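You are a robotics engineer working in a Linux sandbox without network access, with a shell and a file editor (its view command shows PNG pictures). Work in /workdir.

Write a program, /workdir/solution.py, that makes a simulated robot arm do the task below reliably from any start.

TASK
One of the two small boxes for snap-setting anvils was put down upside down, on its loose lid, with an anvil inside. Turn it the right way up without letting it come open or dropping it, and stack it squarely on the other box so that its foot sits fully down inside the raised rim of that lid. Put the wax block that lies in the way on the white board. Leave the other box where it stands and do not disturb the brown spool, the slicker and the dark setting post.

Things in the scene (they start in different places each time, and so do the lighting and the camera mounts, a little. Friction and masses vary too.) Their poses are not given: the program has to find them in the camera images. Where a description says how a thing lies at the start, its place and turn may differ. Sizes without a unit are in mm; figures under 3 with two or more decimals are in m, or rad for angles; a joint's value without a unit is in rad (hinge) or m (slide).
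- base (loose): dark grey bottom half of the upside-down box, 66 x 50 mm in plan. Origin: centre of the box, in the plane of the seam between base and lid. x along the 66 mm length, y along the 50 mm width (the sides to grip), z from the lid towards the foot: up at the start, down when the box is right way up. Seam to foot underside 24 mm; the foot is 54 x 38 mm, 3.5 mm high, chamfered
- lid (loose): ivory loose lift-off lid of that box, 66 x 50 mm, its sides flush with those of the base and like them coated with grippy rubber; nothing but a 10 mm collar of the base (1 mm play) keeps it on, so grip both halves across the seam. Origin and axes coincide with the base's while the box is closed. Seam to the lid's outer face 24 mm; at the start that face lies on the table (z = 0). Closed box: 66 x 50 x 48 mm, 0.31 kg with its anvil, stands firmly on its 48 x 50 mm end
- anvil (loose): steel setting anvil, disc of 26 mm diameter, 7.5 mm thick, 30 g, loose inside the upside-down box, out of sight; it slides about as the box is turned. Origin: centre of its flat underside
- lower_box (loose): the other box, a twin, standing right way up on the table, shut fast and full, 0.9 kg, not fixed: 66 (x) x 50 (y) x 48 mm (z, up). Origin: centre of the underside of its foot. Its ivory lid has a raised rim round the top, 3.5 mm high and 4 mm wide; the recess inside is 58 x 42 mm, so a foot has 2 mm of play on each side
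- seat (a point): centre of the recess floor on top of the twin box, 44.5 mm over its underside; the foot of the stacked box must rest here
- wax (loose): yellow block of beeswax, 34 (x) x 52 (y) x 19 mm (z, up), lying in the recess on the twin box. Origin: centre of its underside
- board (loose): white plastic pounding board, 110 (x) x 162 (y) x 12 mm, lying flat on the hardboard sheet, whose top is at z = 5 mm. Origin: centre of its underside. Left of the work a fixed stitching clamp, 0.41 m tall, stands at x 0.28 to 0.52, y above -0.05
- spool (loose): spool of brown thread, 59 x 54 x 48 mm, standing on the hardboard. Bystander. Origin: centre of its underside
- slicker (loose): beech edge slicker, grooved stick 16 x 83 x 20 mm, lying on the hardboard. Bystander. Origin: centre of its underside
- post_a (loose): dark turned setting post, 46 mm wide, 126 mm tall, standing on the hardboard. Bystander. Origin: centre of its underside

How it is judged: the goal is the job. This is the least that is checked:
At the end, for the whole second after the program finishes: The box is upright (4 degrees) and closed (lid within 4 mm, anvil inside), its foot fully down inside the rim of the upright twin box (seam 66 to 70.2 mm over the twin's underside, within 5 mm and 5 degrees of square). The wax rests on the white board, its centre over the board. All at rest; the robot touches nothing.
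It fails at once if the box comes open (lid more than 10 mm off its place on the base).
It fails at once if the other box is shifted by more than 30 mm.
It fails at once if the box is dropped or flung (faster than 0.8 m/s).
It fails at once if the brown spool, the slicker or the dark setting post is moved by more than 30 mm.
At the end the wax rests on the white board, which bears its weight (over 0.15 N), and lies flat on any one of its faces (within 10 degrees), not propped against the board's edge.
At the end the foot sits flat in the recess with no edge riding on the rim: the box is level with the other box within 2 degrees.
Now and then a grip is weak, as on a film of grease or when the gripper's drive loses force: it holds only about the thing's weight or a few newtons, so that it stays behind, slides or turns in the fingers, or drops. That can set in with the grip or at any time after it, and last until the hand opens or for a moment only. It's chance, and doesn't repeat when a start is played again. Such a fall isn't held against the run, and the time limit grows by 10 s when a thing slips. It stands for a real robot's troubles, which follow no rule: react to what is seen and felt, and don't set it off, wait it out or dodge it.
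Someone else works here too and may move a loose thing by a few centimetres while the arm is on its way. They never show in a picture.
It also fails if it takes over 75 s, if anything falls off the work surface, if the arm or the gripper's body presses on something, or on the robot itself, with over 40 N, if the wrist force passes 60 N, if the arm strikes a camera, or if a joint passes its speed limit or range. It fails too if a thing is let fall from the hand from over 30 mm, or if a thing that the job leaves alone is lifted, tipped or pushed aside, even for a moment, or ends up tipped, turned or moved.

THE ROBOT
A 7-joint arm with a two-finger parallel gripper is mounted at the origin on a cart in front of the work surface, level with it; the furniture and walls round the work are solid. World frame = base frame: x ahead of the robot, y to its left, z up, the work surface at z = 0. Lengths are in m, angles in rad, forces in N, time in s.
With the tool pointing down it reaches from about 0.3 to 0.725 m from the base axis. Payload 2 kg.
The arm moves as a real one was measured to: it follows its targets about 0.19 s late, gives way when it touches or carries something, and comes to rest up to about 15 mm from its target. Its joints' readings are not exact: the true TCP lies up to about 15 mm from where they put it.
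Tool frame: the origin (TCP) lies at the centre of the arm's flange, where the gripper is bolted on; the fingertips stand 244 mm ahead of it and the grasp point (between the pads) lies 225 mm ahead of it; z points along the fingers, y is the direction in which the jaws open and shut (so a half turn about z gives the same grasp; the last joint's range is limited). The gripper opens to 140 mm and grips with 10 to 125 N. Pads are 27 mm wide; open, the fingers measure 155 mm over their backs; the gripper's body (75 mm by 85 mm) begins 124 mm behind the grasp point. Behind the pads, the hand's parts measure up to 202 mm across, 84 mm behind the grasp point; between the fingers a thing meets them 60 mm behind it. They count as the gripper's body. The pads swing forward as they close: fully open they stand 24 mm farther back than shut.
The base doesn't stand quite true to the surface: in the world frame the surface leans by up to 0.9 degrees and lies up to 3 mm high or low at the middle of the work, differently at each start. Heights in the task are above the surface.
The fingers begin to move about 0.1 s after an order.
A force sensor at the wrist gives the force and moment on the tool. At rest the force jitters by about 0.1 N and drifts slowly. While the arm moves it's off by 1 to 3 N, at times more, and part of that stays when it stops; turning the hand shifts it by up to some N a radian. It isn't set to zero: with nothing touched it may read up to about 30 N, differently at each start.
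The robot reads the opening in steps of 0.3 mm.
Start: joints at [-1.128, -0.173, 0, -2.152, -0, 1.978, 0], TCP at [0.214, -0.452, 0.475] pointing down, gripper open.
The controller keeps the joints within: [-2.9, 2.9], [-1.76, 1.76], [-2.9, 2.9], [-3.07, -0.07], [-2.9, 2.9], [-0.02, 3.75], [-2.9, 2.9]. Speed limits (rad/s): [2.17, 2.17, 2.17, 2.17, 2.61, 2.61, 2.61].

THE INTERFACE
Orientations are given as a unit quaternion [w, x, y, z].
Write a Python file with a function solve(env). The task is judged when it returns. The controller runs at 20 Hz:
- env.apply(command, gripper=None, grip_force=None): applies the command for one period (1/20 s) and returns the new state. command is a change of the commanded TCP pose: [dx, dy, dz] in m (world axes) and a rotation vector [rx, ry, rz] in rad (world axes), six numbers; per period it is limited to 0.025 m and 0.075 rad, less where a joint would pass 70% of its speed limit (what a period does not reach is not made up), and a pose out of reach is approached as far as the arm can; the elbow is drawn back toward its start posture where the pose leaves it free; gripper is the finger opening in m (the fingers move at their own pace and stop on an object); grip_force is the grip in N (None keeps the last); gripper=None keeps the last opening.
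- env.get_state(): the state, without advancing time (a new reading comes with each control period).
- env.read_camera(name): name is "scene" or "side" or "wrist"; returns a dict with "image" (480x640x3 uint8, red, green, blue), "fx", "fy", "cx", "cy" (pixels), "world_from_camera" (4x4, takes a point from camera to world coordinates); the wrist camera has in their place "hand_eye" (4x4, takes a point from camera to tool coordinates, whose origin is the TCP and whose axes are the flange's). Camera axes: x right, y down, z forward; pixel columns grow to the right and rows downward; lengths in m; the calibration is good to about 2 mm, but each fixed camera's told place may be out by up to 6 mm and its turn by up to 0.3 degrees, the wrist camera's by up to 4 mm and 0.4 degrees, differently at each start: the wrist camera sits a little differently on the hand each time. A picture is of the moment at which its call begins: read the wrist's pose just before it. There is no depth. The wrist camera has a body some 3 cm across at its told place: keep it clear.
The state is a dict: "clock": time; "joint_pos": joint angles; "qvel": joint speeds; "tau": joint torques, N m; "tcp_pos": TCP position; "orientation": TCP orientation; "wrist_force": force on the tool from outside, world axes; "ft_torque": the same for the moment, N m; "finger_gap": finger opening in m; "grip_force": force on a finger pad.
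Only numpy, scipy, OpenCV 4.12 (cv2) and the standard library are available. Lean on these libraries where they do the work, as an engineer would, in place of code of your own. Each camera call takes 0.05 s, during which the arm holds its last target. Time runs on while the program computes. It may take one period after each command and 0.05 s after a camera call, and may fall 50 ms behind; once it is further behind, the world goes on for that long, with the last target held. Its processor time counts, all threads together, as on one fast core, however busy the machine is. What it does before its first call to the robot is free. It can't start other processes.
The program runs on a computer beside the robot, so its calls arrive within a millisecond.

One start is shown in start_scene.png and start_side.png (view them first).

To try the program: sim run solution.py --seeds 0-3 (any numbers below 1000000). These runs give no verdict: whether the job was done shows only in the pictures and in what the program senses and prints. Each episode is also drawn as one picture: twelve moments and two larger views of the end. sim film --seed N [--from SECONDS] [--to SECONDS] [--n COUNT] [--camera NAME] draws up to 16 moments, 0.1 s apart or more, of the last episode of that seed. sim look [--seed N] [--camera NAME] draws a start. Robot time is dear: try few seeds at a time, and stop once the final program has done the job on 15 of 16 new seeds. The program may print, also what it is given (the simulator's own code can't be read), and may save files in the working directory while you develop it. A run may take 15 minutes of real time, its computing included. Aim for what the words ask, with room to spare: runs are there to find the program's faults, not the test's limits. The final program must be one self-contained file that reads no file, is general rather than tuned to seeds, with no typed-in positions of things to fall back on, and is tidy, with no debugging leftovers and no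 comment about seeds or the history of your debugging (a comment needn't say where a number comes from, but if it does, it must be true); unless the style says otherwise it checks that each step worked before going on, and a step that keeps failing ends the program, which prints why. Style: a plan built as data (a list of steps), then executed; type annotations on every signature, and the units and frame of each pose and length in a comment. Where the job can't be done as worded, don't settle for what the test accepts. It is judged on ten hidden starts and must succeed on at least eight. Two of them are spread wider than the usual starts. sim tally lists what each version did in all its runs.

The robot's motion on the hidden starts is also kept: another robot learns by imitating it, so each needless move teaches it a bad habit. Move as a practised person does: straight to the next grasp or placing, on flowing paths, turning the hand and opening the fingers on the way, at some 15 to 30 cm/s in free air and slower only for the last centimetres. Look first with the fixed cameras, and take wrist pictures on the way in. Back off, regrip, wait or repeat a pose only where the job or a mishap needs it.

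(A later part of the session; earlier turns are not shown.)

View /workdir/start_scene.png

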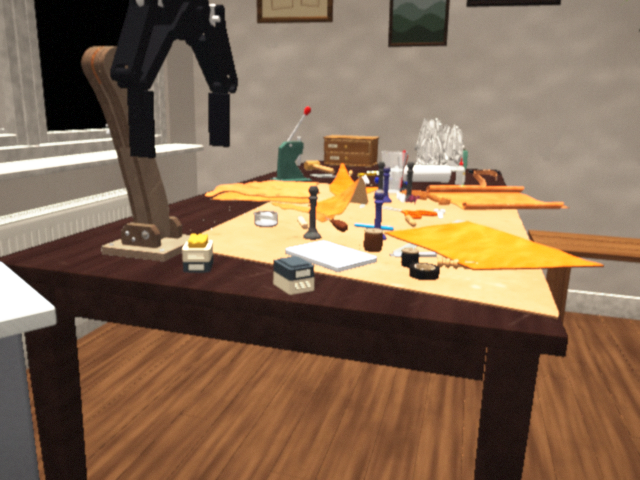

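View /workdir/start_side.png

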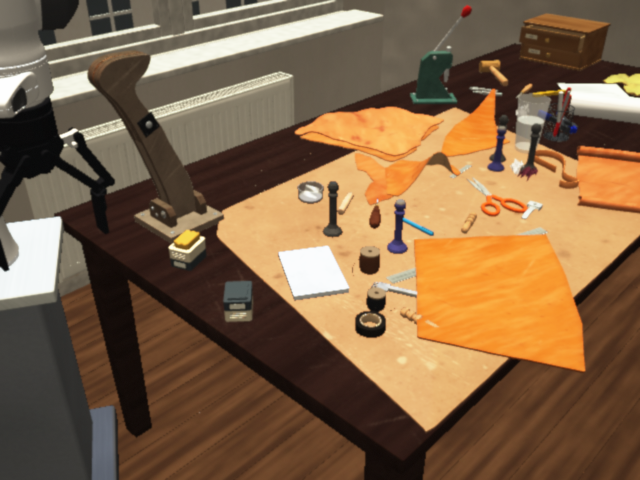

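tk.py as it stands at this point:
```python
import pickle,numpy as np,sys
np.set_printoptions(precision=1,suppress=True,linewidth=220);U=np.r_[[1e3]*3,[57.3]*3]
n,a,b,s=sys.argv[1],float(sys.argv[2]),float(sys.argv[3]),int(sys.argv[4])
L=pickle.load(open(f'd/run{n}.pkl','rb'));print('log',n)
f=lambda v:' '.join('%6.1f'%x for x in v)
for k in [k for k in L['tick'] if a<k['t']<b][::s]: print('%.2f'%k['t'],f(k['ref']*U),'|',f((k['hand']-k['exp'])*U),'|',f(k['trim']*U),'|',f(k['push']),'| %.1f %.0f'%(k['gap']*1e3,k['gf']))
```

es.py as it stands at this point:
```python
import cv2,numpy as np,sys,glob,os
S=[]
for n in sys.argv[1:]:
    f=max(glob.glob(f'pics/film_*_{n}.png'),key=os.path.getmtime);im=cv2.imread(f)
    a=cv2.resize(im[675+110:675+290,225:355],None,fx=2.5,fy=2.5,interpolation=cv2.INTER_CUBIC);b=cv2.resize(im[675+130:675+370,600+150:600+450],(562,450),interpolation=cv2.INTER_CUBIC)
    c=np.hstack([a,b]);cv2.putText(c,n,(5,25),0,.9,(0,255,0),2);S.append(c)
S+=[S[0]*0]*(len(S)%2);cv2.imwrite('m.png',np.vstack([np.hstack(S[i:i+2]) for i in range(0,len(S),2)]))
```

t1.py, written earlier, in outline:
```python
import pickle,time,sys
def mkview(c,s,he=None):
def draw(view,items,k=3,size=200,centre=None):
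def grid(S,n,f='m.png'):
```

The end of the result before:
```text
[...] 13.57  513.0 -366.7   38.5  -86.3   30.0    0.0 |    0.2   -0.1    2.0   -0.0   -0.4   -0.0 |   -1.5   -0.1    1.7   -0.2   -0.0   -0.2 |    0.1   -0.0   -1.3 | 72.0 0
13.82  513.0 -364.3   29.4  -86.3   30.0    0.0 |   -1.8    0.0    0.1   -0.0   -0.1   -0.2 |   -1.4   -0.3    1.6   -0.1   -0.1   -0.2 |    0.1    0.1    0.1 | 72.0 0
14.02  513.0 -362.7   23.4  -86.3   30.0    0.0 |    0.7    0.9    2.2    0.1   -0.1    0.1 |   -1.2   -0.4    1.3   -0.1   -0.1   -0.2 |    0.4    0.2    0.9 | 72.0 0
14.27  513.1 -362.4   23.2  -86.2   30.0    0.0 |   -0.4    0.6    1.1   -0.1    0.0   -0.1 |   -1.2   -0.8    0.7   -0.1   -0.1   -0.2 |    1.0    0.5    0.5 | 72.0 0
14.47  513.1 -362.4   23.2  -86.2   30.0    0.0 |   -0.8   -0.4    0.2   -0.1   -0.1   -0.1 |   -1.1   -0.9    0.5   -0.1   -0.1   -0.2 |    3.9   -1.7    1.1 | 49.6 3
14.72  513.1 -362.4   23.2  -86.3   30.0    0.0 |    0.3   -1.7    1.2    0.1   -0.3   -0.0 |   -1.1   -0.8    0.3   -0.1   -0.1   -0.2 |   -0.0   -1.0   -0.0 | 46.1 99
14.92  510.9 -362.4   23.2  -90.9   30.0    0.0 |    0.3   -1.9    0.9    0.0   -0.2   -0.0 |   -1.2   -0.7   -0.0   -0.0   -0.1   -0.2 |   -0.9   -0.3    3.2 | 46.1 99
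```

```bash
cd /workdir; python3 tk.py 26 3.7 4.9 1 | cut -c1-50,135-; sim run solution.py --seeds 3000-3007 | grep -v drawn; python3 es.py 3000 3001 3002 3003 3004 3005 3006 3007
```

View /workdir/m.png

```text
log 26
3.71  432.1 -167.3   68.3 -121.4   18.0    0.0 |   |   -0.4   -0.8    0.8 | 55.0 0
3.76  432.2 -167.1   67.1 -121.4   18.0    0.0 |   |   -0.2   -0.3    0.1 | 55.0 0
3.81  432.2 -167.1   67.1 -121.4   18.0    0.0 |   |   -0.3   -0.2   -0.6 | 55.0 0
3.86  432.2 -167.1   67.2 -121.4   18.0    0.0 |   |   -0.3   -0.7   -0.6 | 55.0 0
3.96  432.2 -167.1   67.2 -121.4   18.0    0.0 |   |   -0.4   -0.4   -0.8 | 55.0 0
4.01  432.2 -167.1   67.2 -121.4   18.0    0.0 |   |   -0.5   -0.7   -0.6 | 55.0 0
4.06  432.2 -167.1   67.2 -121.4   18.0    0.0 |   |   -0.5   -0.3   -0.3 | 45.2 0
4.11  432.2 -167.1   67.2 -121.4   18.0    0.0 |   |   -3.0   -0.5    9.5 | 32.9 18
4.16  432.2 -167.1   67.2 -121.4   18.0    0.0 |   |   -2.9   -0.6    9.5 | 32.5 25
4.21  432.2 -167.1   67.2 -121.4   18.0    0.0 |   |   -0.7   -0.2    1.6 | 32.5 25
4.31  432.2 -167.1   67.3 -121.4   18.0    0.0 |   |   -0.4   -0.2    2.2 | 32.5 25
4.36  432.2 -167.1   68.3 -121.4   18.0    0.0 |   |   -0.4    0.1    1.7 | 32.5 25
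4.41  432.2 -167.1   70.6 -121.4   18.0    0.0 |   |   -0.4   -0.1    1.2 | 33.8 5
4.46  432.2 -167.1   74.3 -121.4   18.0    0.0 |   |   -0.1   -0.3    0.2 | 33.8 2
4.51  432.2 -167.1   78.9 -121.4   18.0    0.0 |   |   -0.2    0.3    0.1 | 33.8 1
4.56  432.7 -166.9   86.1 -121.3   18.0    0.0 |   |   -0.0    0.3   -0.5 | 33.8 1
4.66  436.8 -166.2   91.3 -120.8   17.9    0.0 |   |   -0.3    0.5   -0.9 | 33.8 1
4.71  442.2 -164.7   94.8 -120.0   17.9    0.0 |   |   -0.6   -0.1   -1.6 | 33.8 1
4.76  450.0 -162.3   98.3 -118.9   18.0    0.0 |   |   -1.5    0.2   -2.1 | 32.9 0
4.81  460.0 -159.0  101.1 -117.4   18.2    0.0 |   |   -1.5    0.5   -1.7 | 16.4 0
4.86  460.0 -159.0  101.1 -117.4   18.2    0.0 |   |   -1.0    0.7   -1.2 | 0.9 0
seed 3000: ran (28.11 s, 0.41 s of it while the program computed)
  peaks (forces smoothed over 0.04 s; joint_speed as a share of its limit): {'wrist_N': 5.54, 'joint_speed': 0.51}; upsets: ['board was moved 17 mm at 2.3 s']
  printed:
    Done: the wax is on the board and the box is stacked, [-1.1  0.2 -1.2] mm and [-0.2  0.4 -0.2] degrees off its seat as the wrist camera sees it.
seed 3001: ran (27.99 s, 0.39 s of it while the program computed)
  peaks (forces smoothed over 0.04 s; joint_speed as a share of its limit): {'wrist_N': 9.49, 'joint_speed': 0.49}
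  printed:
    Done: the wax is on the board and the box is stacked, [-1.   0.3 -1. ] mm and [0.1 0.5 0.5] degrees off its seat as the wrist camera sees it.
seed 3002: ran (27.26 s, 0.56 s of it while the program computed)
  peaks (forces smoothed over 0.04 s; joint_speed as a share of its limit): {'wrist_N': 6.23, 'joint_speed': 0.48}
  printed:
    Done: the wax is on the board and the box is stacked, [-0.5 -0.2 -0.3] mm and [-0.   0.1 -0.3] degrees off its seat as the wrist camera sees it.
seed 3003: ran (27.21 s, 0.46 s of it while the program computed)
  peaks (forces smoothed over 0.04 s; joint_speed as a share of its limit): {'wrist_N': 5.79, 'joint_speed': 0.47}
  printed:
    At 23.1 s: the foot is not down in the recess.
    Done: the wax is on the board and the box is stacked, [ 0.4 -0.5 -2.5] mm and [-0.2 -1.1  0.5] degrees off its seat as the wrist camera sees it.
seed 3004: ran (27.87 s, 0.47 s of it while the program computed)
  peaks (forces smoothed over 0.04 s; joint_speed as a share of its limit): {'wrist_N': 5.15, 'joint_speed': 0.5}
  printed:
    Done: the wax is on the board and the box is stacked, [0.1 0.  0.2] mm and [-0.1 -0.1  1.3] degrees off its seat as the wrist camera sees it.
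seed 3005: ran (27.64 s, 0.44 s of it while the program computed)
  peaks (forces smoothed over 0.04 s; joint_speed as a share of its limit): {'wrist_N': 7.21, 'joint_speed': 0.47}; upsets: ['board was moved 35 mm at 4.2 s']
  printed:
    Done: the wax is on the board and the box is stacked, [-2.   0.4 -1.3] mm and [0.2 0.2 0.6] degrees off its seat as the wrist camera sees it.
seed 3006: ran (26.74 s, 0.49 s of it while the program computed)
  peaks (forces smoothed over 0.04 s; joint_speed as a share of its limit): {'wrist_N': 5.19, 'joint_speed': 0.5}; upsets: ['board was moved 27 mm at 2.6 s']
  printed:
    Done: the wax is on the board and the box is stacked, [-1.4  0.1 -0.2] mm and [-0.1  0.2  0. ] degrees off its seat as the wrist camera sees it.
seed 3007: ran (27.21 s, 0.76 s of it while the program computed)
  peaks (forces smoothed over 0.04 s; joint_speed as a share of its limit): {'wrist_N': 5.96, 'joint_speed': 0.5}; upsets: ['board was moved 22 mm at 4.8 s']
  printed:
    Done: the wax is on the board and the box is stacked, [-0.9  0.5 -0.9] mm and [-0.1  0.1  1.4] degrees off its seat as the wrist camera sees it.
8 run
```

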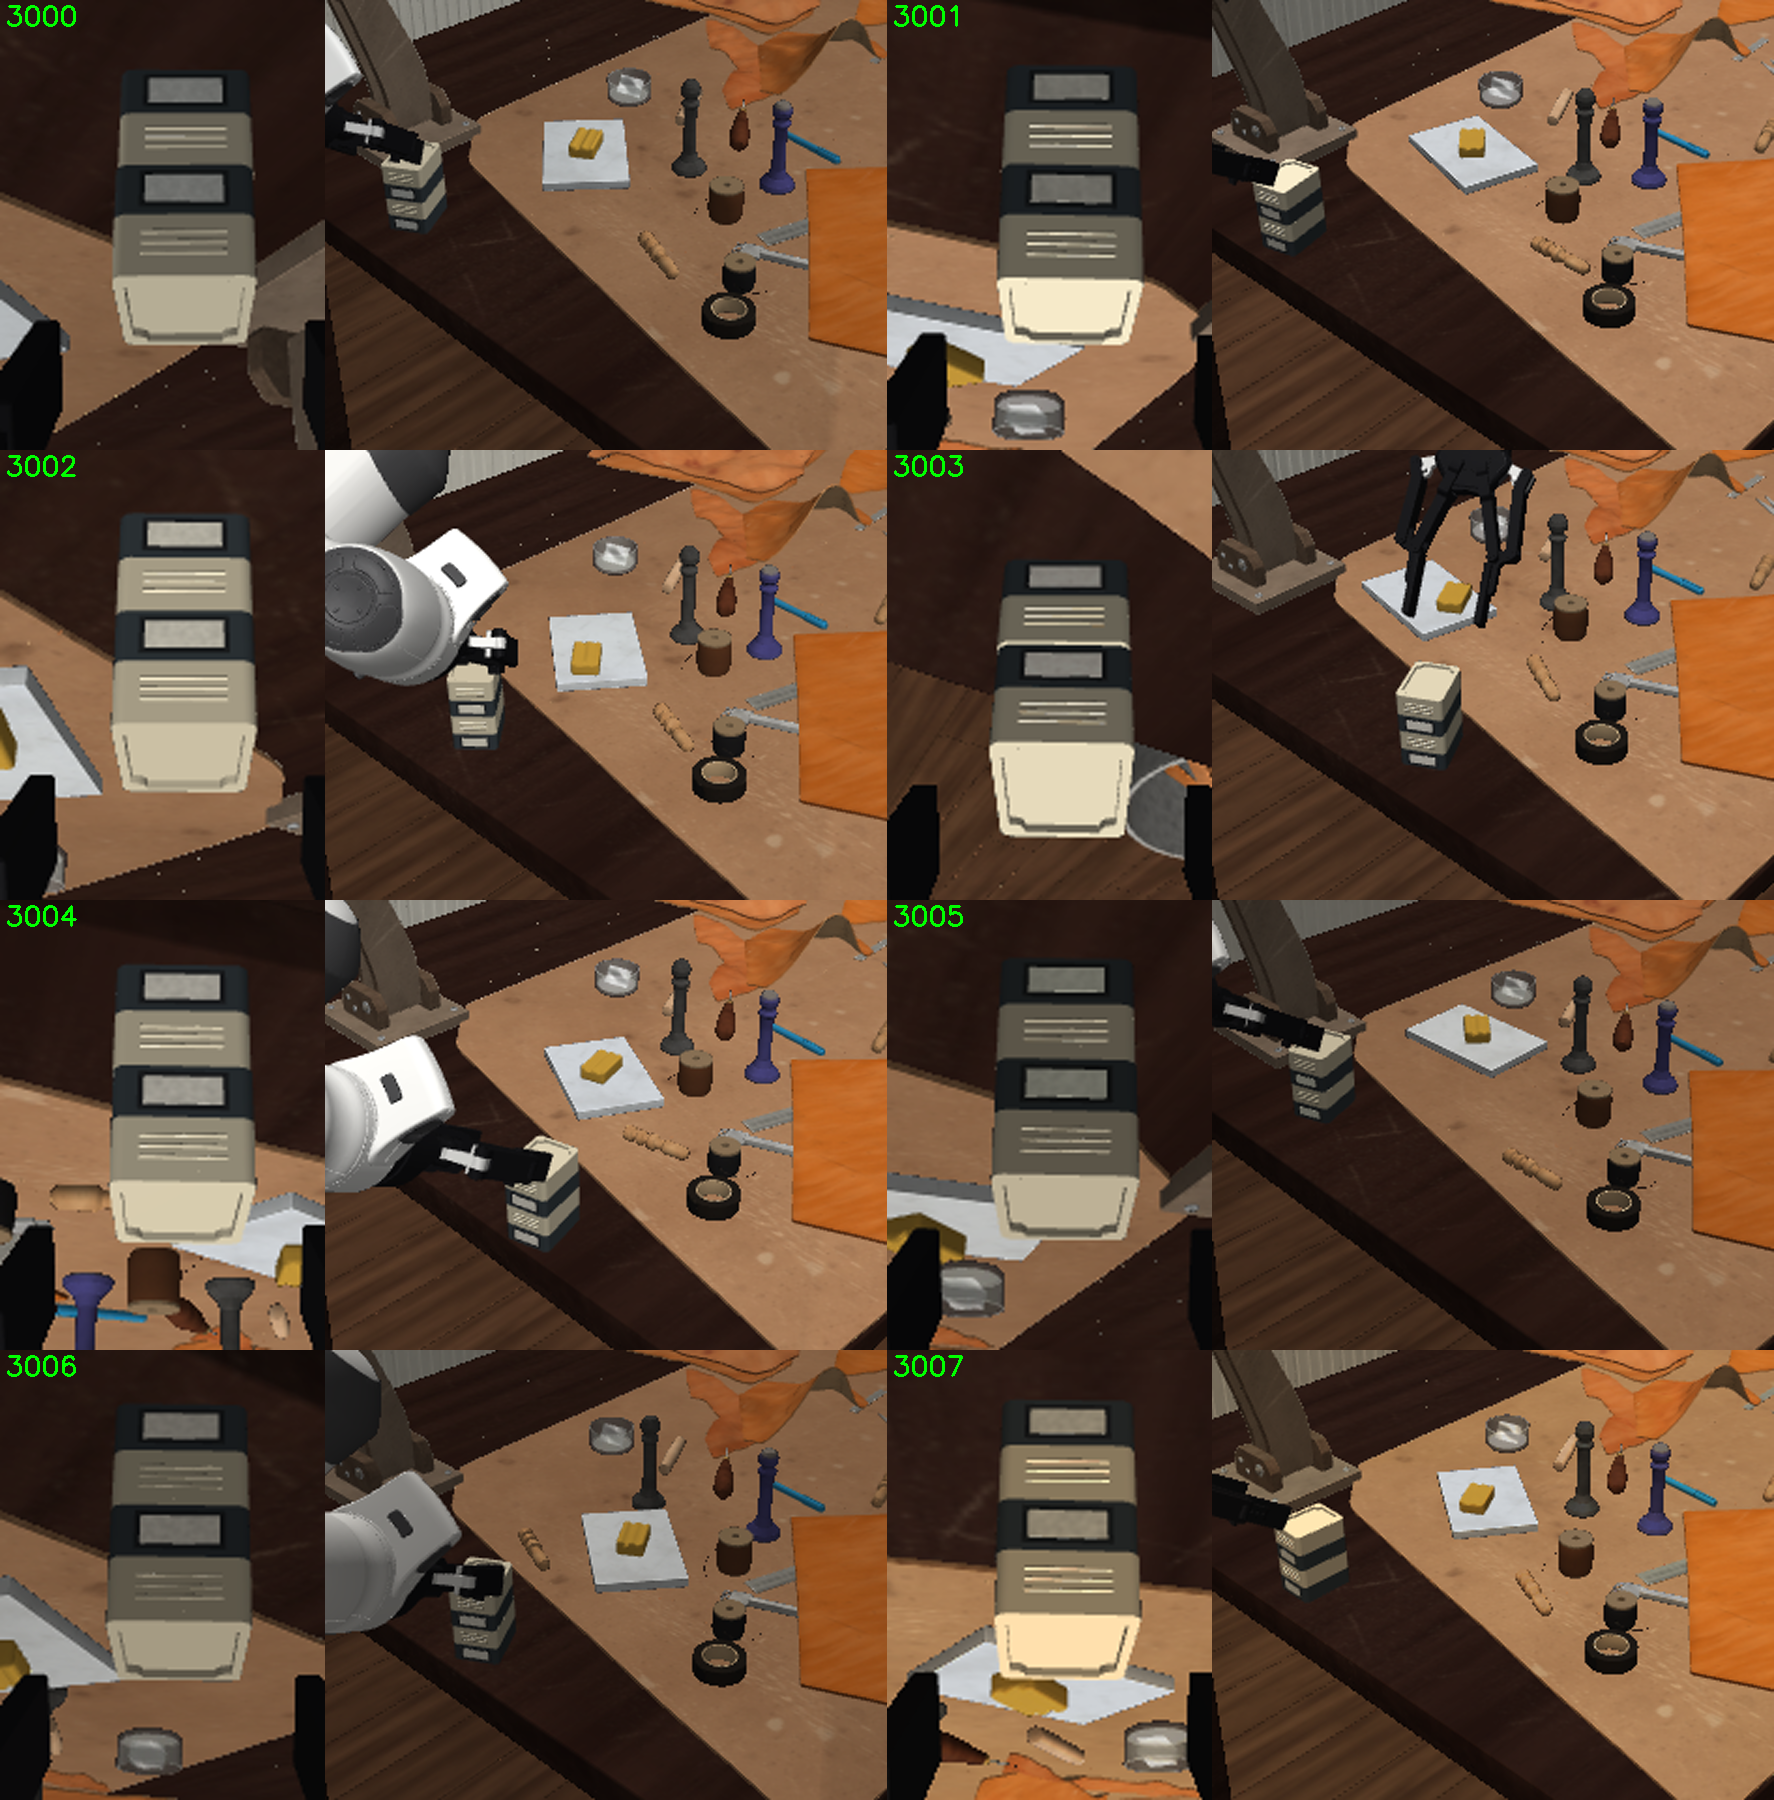

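```bash
cd /workdir; for c in scene side; do sim film --seed 3003 --from 27.0 --to 27.2 --n 1 --camera $c; done; sim film --seed 3003 --from 22.9 --to 24.9 --n 4 --camera wrist;  sim film --seed 3003 --from 24.3 --to 25.2 --n 4 --camera wrist; python3 - <<'E'
import cv2,glob,os,numpy as np
F=sorted(glob.glob('pics/part*_3003.png'),key=os.path.getmtime)[-4:]
a=cv2.imread(F[0]);b=cv2.imread(F[1]);print(F)
z=lambda im,x,y,w,h,k:cv2.resize(im[y:y+h,x:x+w],None,fx=k,fy=k,interpolation=cv2.INTER_NEAREST)
top=np.hstack([z(a,240,215,100,90,8),z(b,220,235,100,90,8)])
W=[]
for f in F[2:]:
    w=cv2.imread(f);W+=[z(w[y:y+450,x:x+600],240,170,100,160,4) for y in(0,450) for x in(0,600)]
cv2.imwrite('m.png',np.vstack([top,np.hstack(W[:4]),np.hstack(W[4:])]))
E
```

View /workdir/m.png

```text
picture: /workdir/pics/part_15_3003.png
picture: /workdir/pics/part_16_3003.png
picture: /workdir/pics/part_17_3003.png
picture: /workdir/pics/part_18_3003.png
['pics/part_15_3003.png', 'pics/part_16_3003.png', 'pics/part_17_3003.png', 'pics/part_18_3003.png']
```

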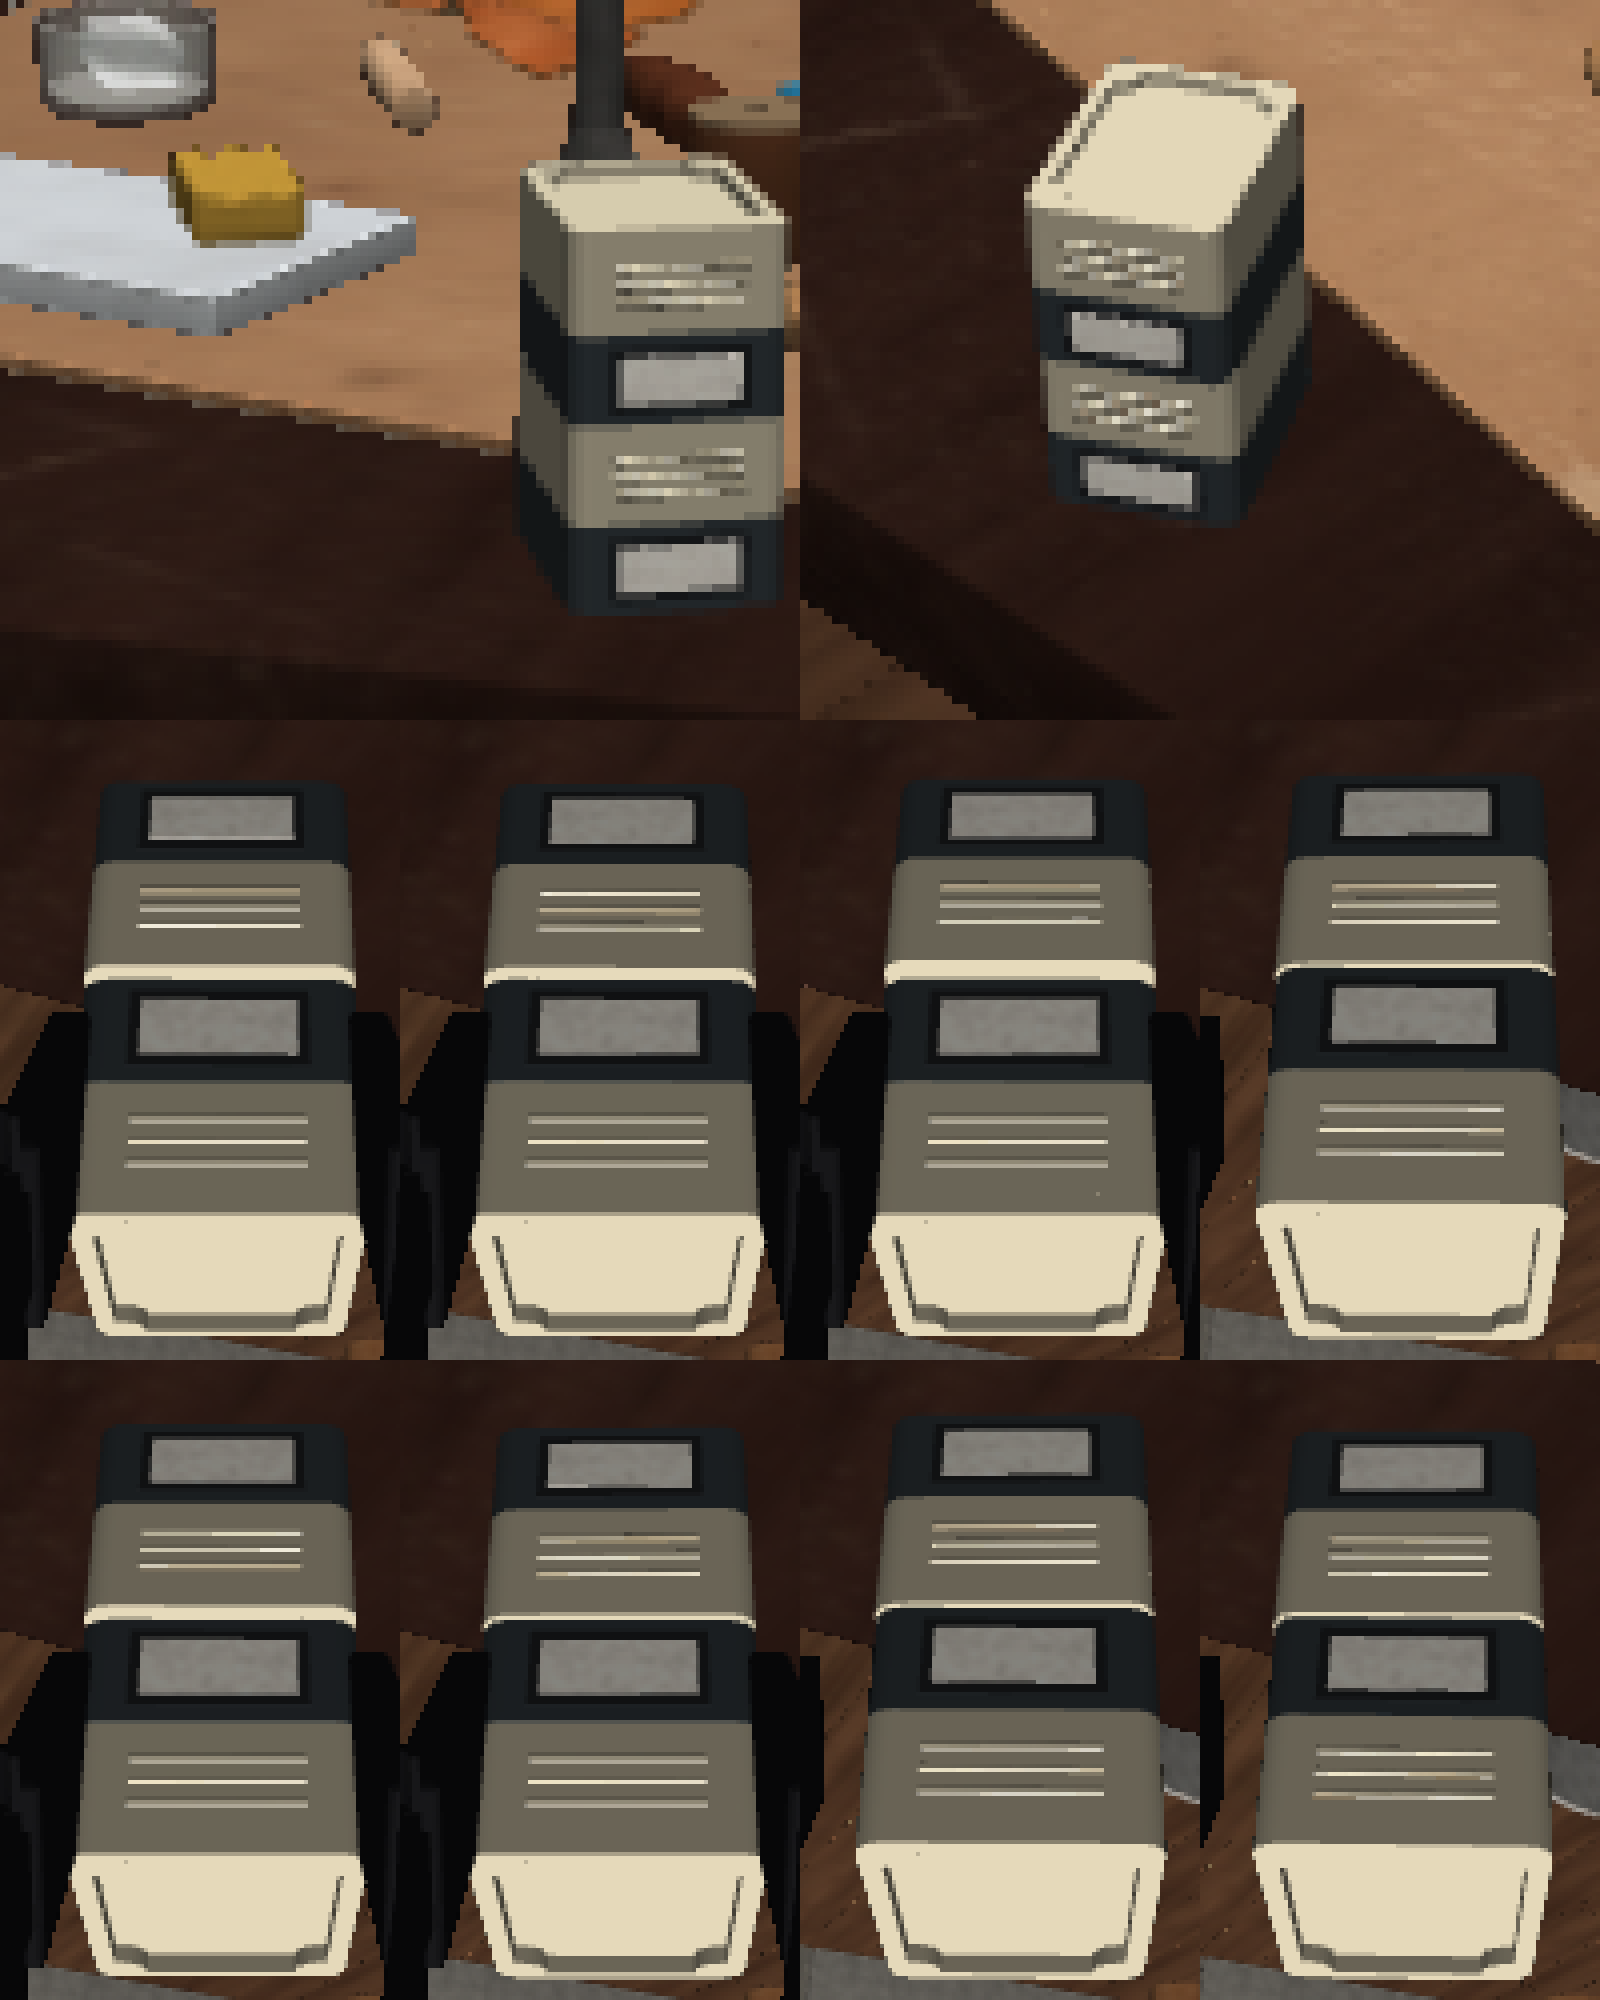

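```bash
cd /workdir; cat > ck.py <<'E'
from t1 import *
import subprocess,re
def frame(seed,t,cam):
    f=subprocess.run(f'sim film --seed {seed} --from {t} --to {t+.1} --n 1 --camera {cam}',shell=True,capture_output=True,text=True).stdout.split()[-1]
    o=pickle.load(open('d/st0.pkl','rb'));c=dict(o[cam]);c['image']=np.ascontiguousarray(cv2.GaussianBlur(cv2.resize(cv2.imread(f)[:450,:600,::-1],(640,480),interpolation=cv2.INTER_LINEAR),(0,0),.6));v=mkview(c,o['s']);v.blocks=[];return v
for seed,t0,t1_ in eval(sys.argv[1]):
  for cam in('scene','side'):
    a,b=frame(seed,t0,cam),frame(seed,t1_,cam)
    G=[make_pose([*p[:2],.024],DOWN) for p in colour_patches(a,IVORY,.04)[:8] if p[0]<.58 and p[1]<-.1]
    tw=search(BOX,a,G,np.pi);sp=np.r_[.004,.004,.002,.1,.1,.1]
    T=sight(BOX,tw.pose,a,tw.pose,sp,[],(3,2.5,2.5));s=T.pose@STACKED;B=sight(BOX,s,b,s,sp,[],(3,2.5,2.5))
    P=T.pose if T.pose[1,0]<0 else T.pose@make_pose([0,0,0],about('z',np.pi));Q=B.pose if B.pose[1,0]<0 else B.pose@make_pose([0,0,0],about('z',np.pi))
    print(seed,cam,P[:2,3],'q %.2f %.2f'%(T.quality,B.quality),difference(STACKED,np.linalg.inv(P)@Q)*np.r_[[1e3]*3,[1/DEG]*3],'+-%.1f'%(np.sqrt(P[:3,1]@B.error[3:,3:]@P[:3,1])/DEG))
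E
python3 ck.py "[(3003,6.5,26.9),(526,6.5,30.5),(529,6.3,28),(2005,6.5,24.5),(3004,6.3,27.5)]"
```

```text
3003 scene [ 0.5  -0.45] q 0.59 0.69 [ 2.63 -1.55  3.85 -0.24  1.1  -0.99] +-0.8
3003 side [ 0.56 -0.36] q 0.72 0.77 [ 0.82 -0.53  0.43 -0.01 -0.64  1.69] +-0.9
526 scene [ 0.53 -0.44] q 0.64 0.67 [ 0.9  -0.37  2.33  0.52  0.04 -1.42] +-0.8
526 side [ 0.55 -0.4 ] q 0.62 0.73 [ 2.25  0.05  0.97  0.74 -0.67  3.31] +-0.9
529 scene [ 0.53 -0.43] q 0.60 0.61 [1.52 0.29 3.08 0.54 1.31 0.86] +-0.8
529 side [ 0.55 -0.38] q 0.78 0.78 [ 0.95 -1.59  0.62 -2.45 -0.3  -2.44] +-0.9
2005 scene [ 0.47 -0.5 ] q 0.37 0.39 [ 4.23 -1.14  4.08 -1.16  2.52  0.21] +-0.9
2005 side [ 0.53 -0.45] q 0.50 0.59 [ 3.72  1.3   1.51 -0.26 -0.04  1.9 ] +-0.9
3004 scene [ 0.53 -0.43] q 0.81 0.85 [ 1.57 -0.86  1.37 -0.59  0.96 -0.33] +-0.7
3004 side [ 0.55 -0.41] q 0.80 0.61 [ 1.52 -0.04  0.49  0.38 -0.83  1.57] +-1.6
```

```bash
cd /workdir; sim run solution.py --seeds 3008-3015 | grep -v drawn; python3 es.py 3008 3009 3010 3011 3012 3013 3014 3015
```

View /workdir/m.png

```text
seed 3008: ran (28.48 s, 0.43 s of it while the program computed)
  peaks (forces smoothed over 0.04 s; joint_speed as a share of its limit): {'wrist_N': 6.48, 'joint_speed': 0.51}; upsets: ['board was moved 26 mm at 4.8 s']
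  printed:
    Done: the wax is on the board and the box is stacked, [-0.8 -0.3 -0.6] mm and [ 0.  -0.   1.1] degrees off its seat as the wrist camera sees it.
seed 3009: ran (28.01 s, 0.46 s of it while the program computed)
  peaks (forces smoothed over 0.04 s; joint_speed as a share of its limit): {'wrist_N': 5.82, 'joint_speed': 0.48}; upsets: ['board was moved 21 mm at 2.3 s']
  printed:
    Done: the wax is on the board and the box is stacked, [-0.9 -0.4 -0. ] mm and [-0.  -0.1  0.5] degrees off its seat as the wrist camera sees it.
seed 3010: ran (28.23 s, 0.53 s of it while the program computed)
  peaks (forces smoothed over 0.04 s; joint_speed as a share of its limit): {'wrist_N': 5.65, 'joint_speed': 0.49}; upsets: ['board was moved 18 mm at 2.3 s']
  printed:
    Done: the wax is on the board and the box is stacked, [-0.1  0.3  0.2] mm and [ 0.  -0.1  1.4] degrees off its seat as the wrist camera sees it.
seed 3011: ran (25.92 s, 0.38 s of it while the program computed)
  peaks (forces smoothed over 0.04 s; joint_speed as a share of its limit): {'wrist_N': 5.15, 'joint_speed': 0.47}; upsets: ['board was moved 27 mm at 2.1 s']
  printed:
    Done: the wax is on the board and the box is stacked, [-0.3  0.6 -2.1] mm and [-0.1 -0.6 -0. ] degrees off its seat as the wrist camera sees it.
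seed 3012: ran (27.98 s, 0.28 s of it while the program computed)
  peaks (forces smoothed over 0.04 s; joint_speed as a share of its limit): {'wrist_N': 8.67, 'joint_speed': 0.51}
  printed:
    Done: the wax is on the board and the box is stacked, [-0.3  0.7 -0.2] mm and [0.1 0.  0.1] degrees off its seat as the wrist camera sees it.
seed 3013: ran (28.42 s, 0.97 s of it while the program computed)
  peaks (forces smoothed over 0.04 s; joint_speed as a share of its limit): {'wrist_N': 7.66, 'joint_speed': 0.52}
  printed:
    Done: the wax is on the board and the box is stacked, [-0.3  0.5  0. ] mm and [ 0.1 -0.   0.5] degrees off its seat as the wrist camera sees it.
seed 3014: ran (28.38 s, 0.28 s of it while the program computed)
  peaks (forces smoothed over 0.04 s; joint_speed as a share of its limit): {'wrist_N': 6.46, 'joint_speed': 0.57}; upsets: ['board was moved 22 mm at 1.9 s']
  printed:
    Done: the wax is on the board and the box is stacked, [-1.3 -0.4 -0.7] mm and [ 0.  -0.3  1.1] degrees off its seat as the wrist camera sees it.
seed 3015: ran (27.7 s, 0.55 s of it while the program computed)
  peaks (forces smoothed over 0.04 s; joint_speed as a share of its limit): {'wrist_N': 5.61, 'joint_speed': 0.49}; upsets: ['board was moved 17 mm at 2.4 s']
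  printed:
    Done: the wax is on the board and the box is stacked, [-1.7  0.3 -1.4] mm and [0.1 0.5 0.9] degrees off its seat as the wrist camera sees it.
8 run
```

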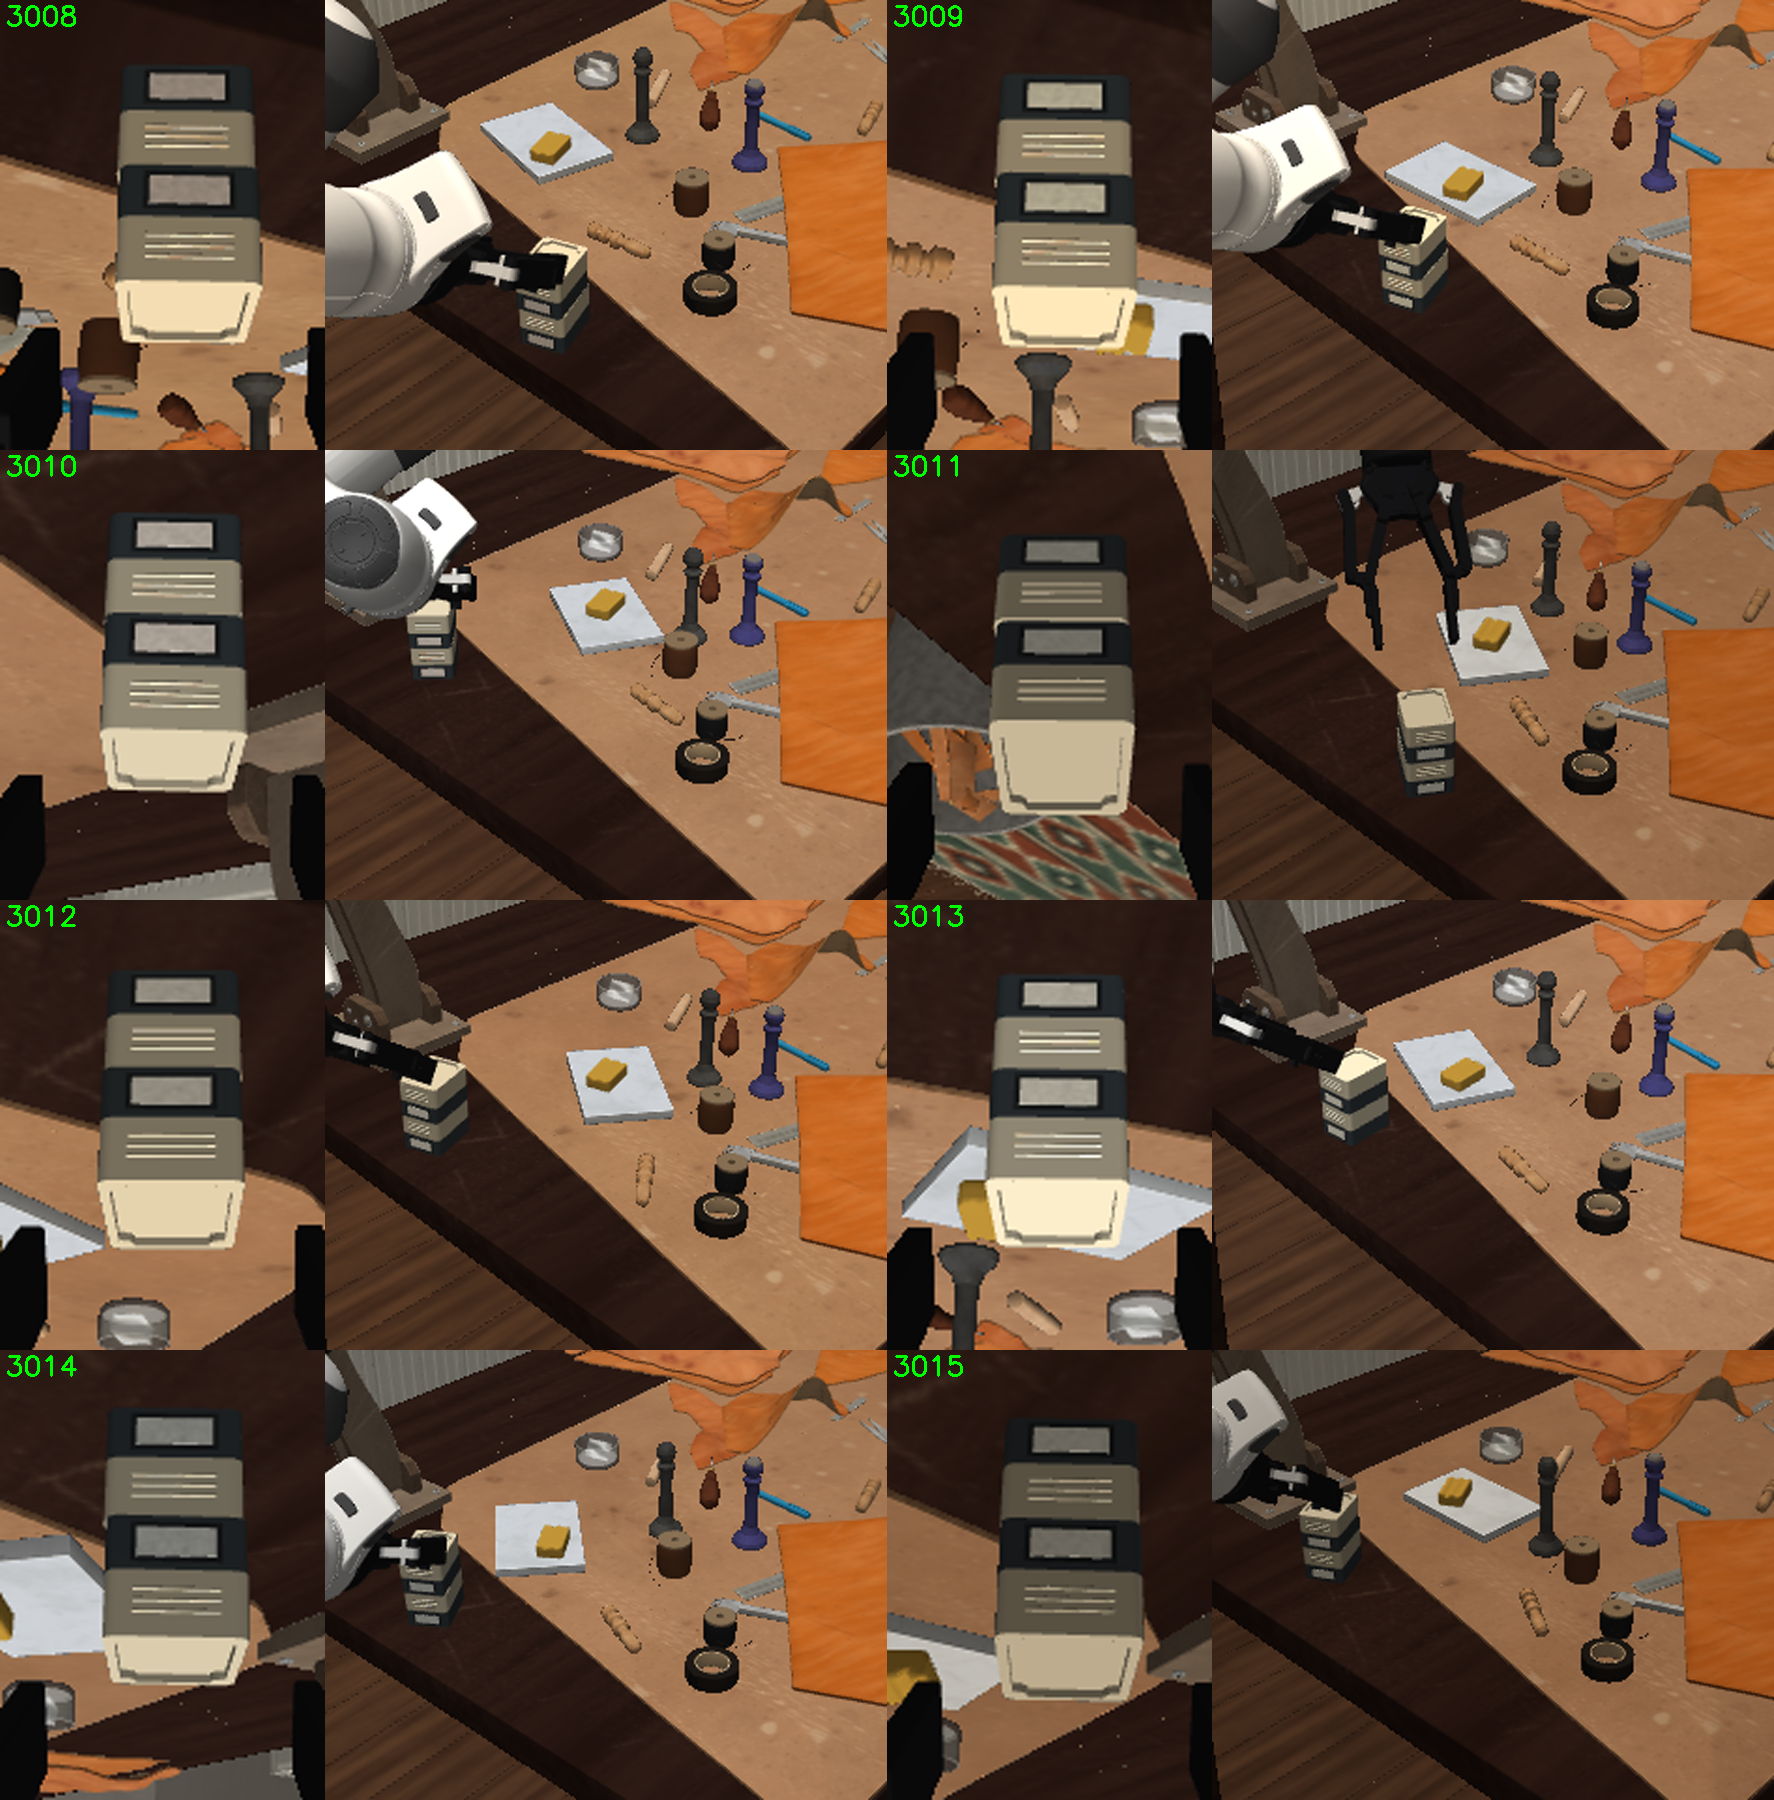

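```bash
cd /workdir; sim tally | tail -14; python3 -m pyflakes solution.py; grep -nE 'seed|debug|open\(|pickle|TODO|lambda' solution.py; grep -n 'print(' solution.py; wc -l solution.py; python3 - <<'E'
import ast,re
s=open('solution.py').read();t=ast.parse(s)
for n in ast.walk(t):
    if isinstance(n,ast.FunctionDef):
        if n.returns is None or any(a.annotation is None and a.arg not in('self','cls') for a in n.args.args): print('untyped',n.name)
        if len(re.findall(r'\b'+n.name+r'\b',s))<2: print('unused',n.name)
E
```

```text
versions 1-12: 22 runs
version 13, dbg.py: 3 runs, on seeds 0,3,6; peak wrist force 11 N, highest fall 3 mm, largest shift of a thing to be left alone 1 mm
version 14, dbg.py: 3 runs, on seeds 5-7; peak wrist force 8 N, highest fall 4 mm, largest shift of a thing to be left alone 0 mm
version 15, dbg.py: 3 runs, on seeds 8-10; peak wrist force 6 N, highest fall 3 mm, largest shift of a thing to be left alone 0 mm
version 16, m1.py: 1 runs, on seeds 11; peak wrist force 5 N, highest fall 3 mm, largest shift of a thing to be left alone 0 mm
version 17, m2.py: 1 runs, on seeds 12; peak wrist force 8 N, highest fall 2 mm, largest shift of a thing to be left alone 0 mm
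version 18, m2.py: 1 runs, on seeds 13; peak wrist force 11 N, highest fall 2 mm, largest shift of a thing to be left alone 0 mm
version 19, dbg.py: 4 runs, on seeds 502,523,526,529; peak wrist force 10 N, highest fall 4 mm, largest shift of a thing to be left alone 0 mm
version 20, solution.py: 16 runs, on seeds 1000-1015; peak wrist force 9 N, highest fall 4 mm, largest shift of a thing to be left alone 0 mm
version 21, solution.py: 8 runs, on seeds 1013,2000-2006; peak wrist force 10 N, highest fall 4 mm, largest shift of a thing to be left alone 0 mm
version 22, dbg.py: 2 runs, on seeds 2003,2005; peak wrist force 6 N, highest fall 2 mm, largest shift of a thing to be left alone 0 mm
version 23, dbg.py: 1 runs, on seeds 2003; peak wrist force 7 N, highest fall 2 mm, largest shift of a thing to be left alone 0 mm
version 24, solution.py as it stands: 16 runs, on seeds 3000-3015; peak wrist force 10 N, highest fall 4 mm, largest shift of a thing to be left alone 0 mm
1609:                print(f"Done: the wax is on the board and the box is stacked, {np.round(error[:3] * 1000, 1)} mm and "
1613:                print(f"At {self.arm.clock:.1f} s: {mishap}.")
1622:        print(f"Giving up: {mishap}.")
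1622 solution.py
```

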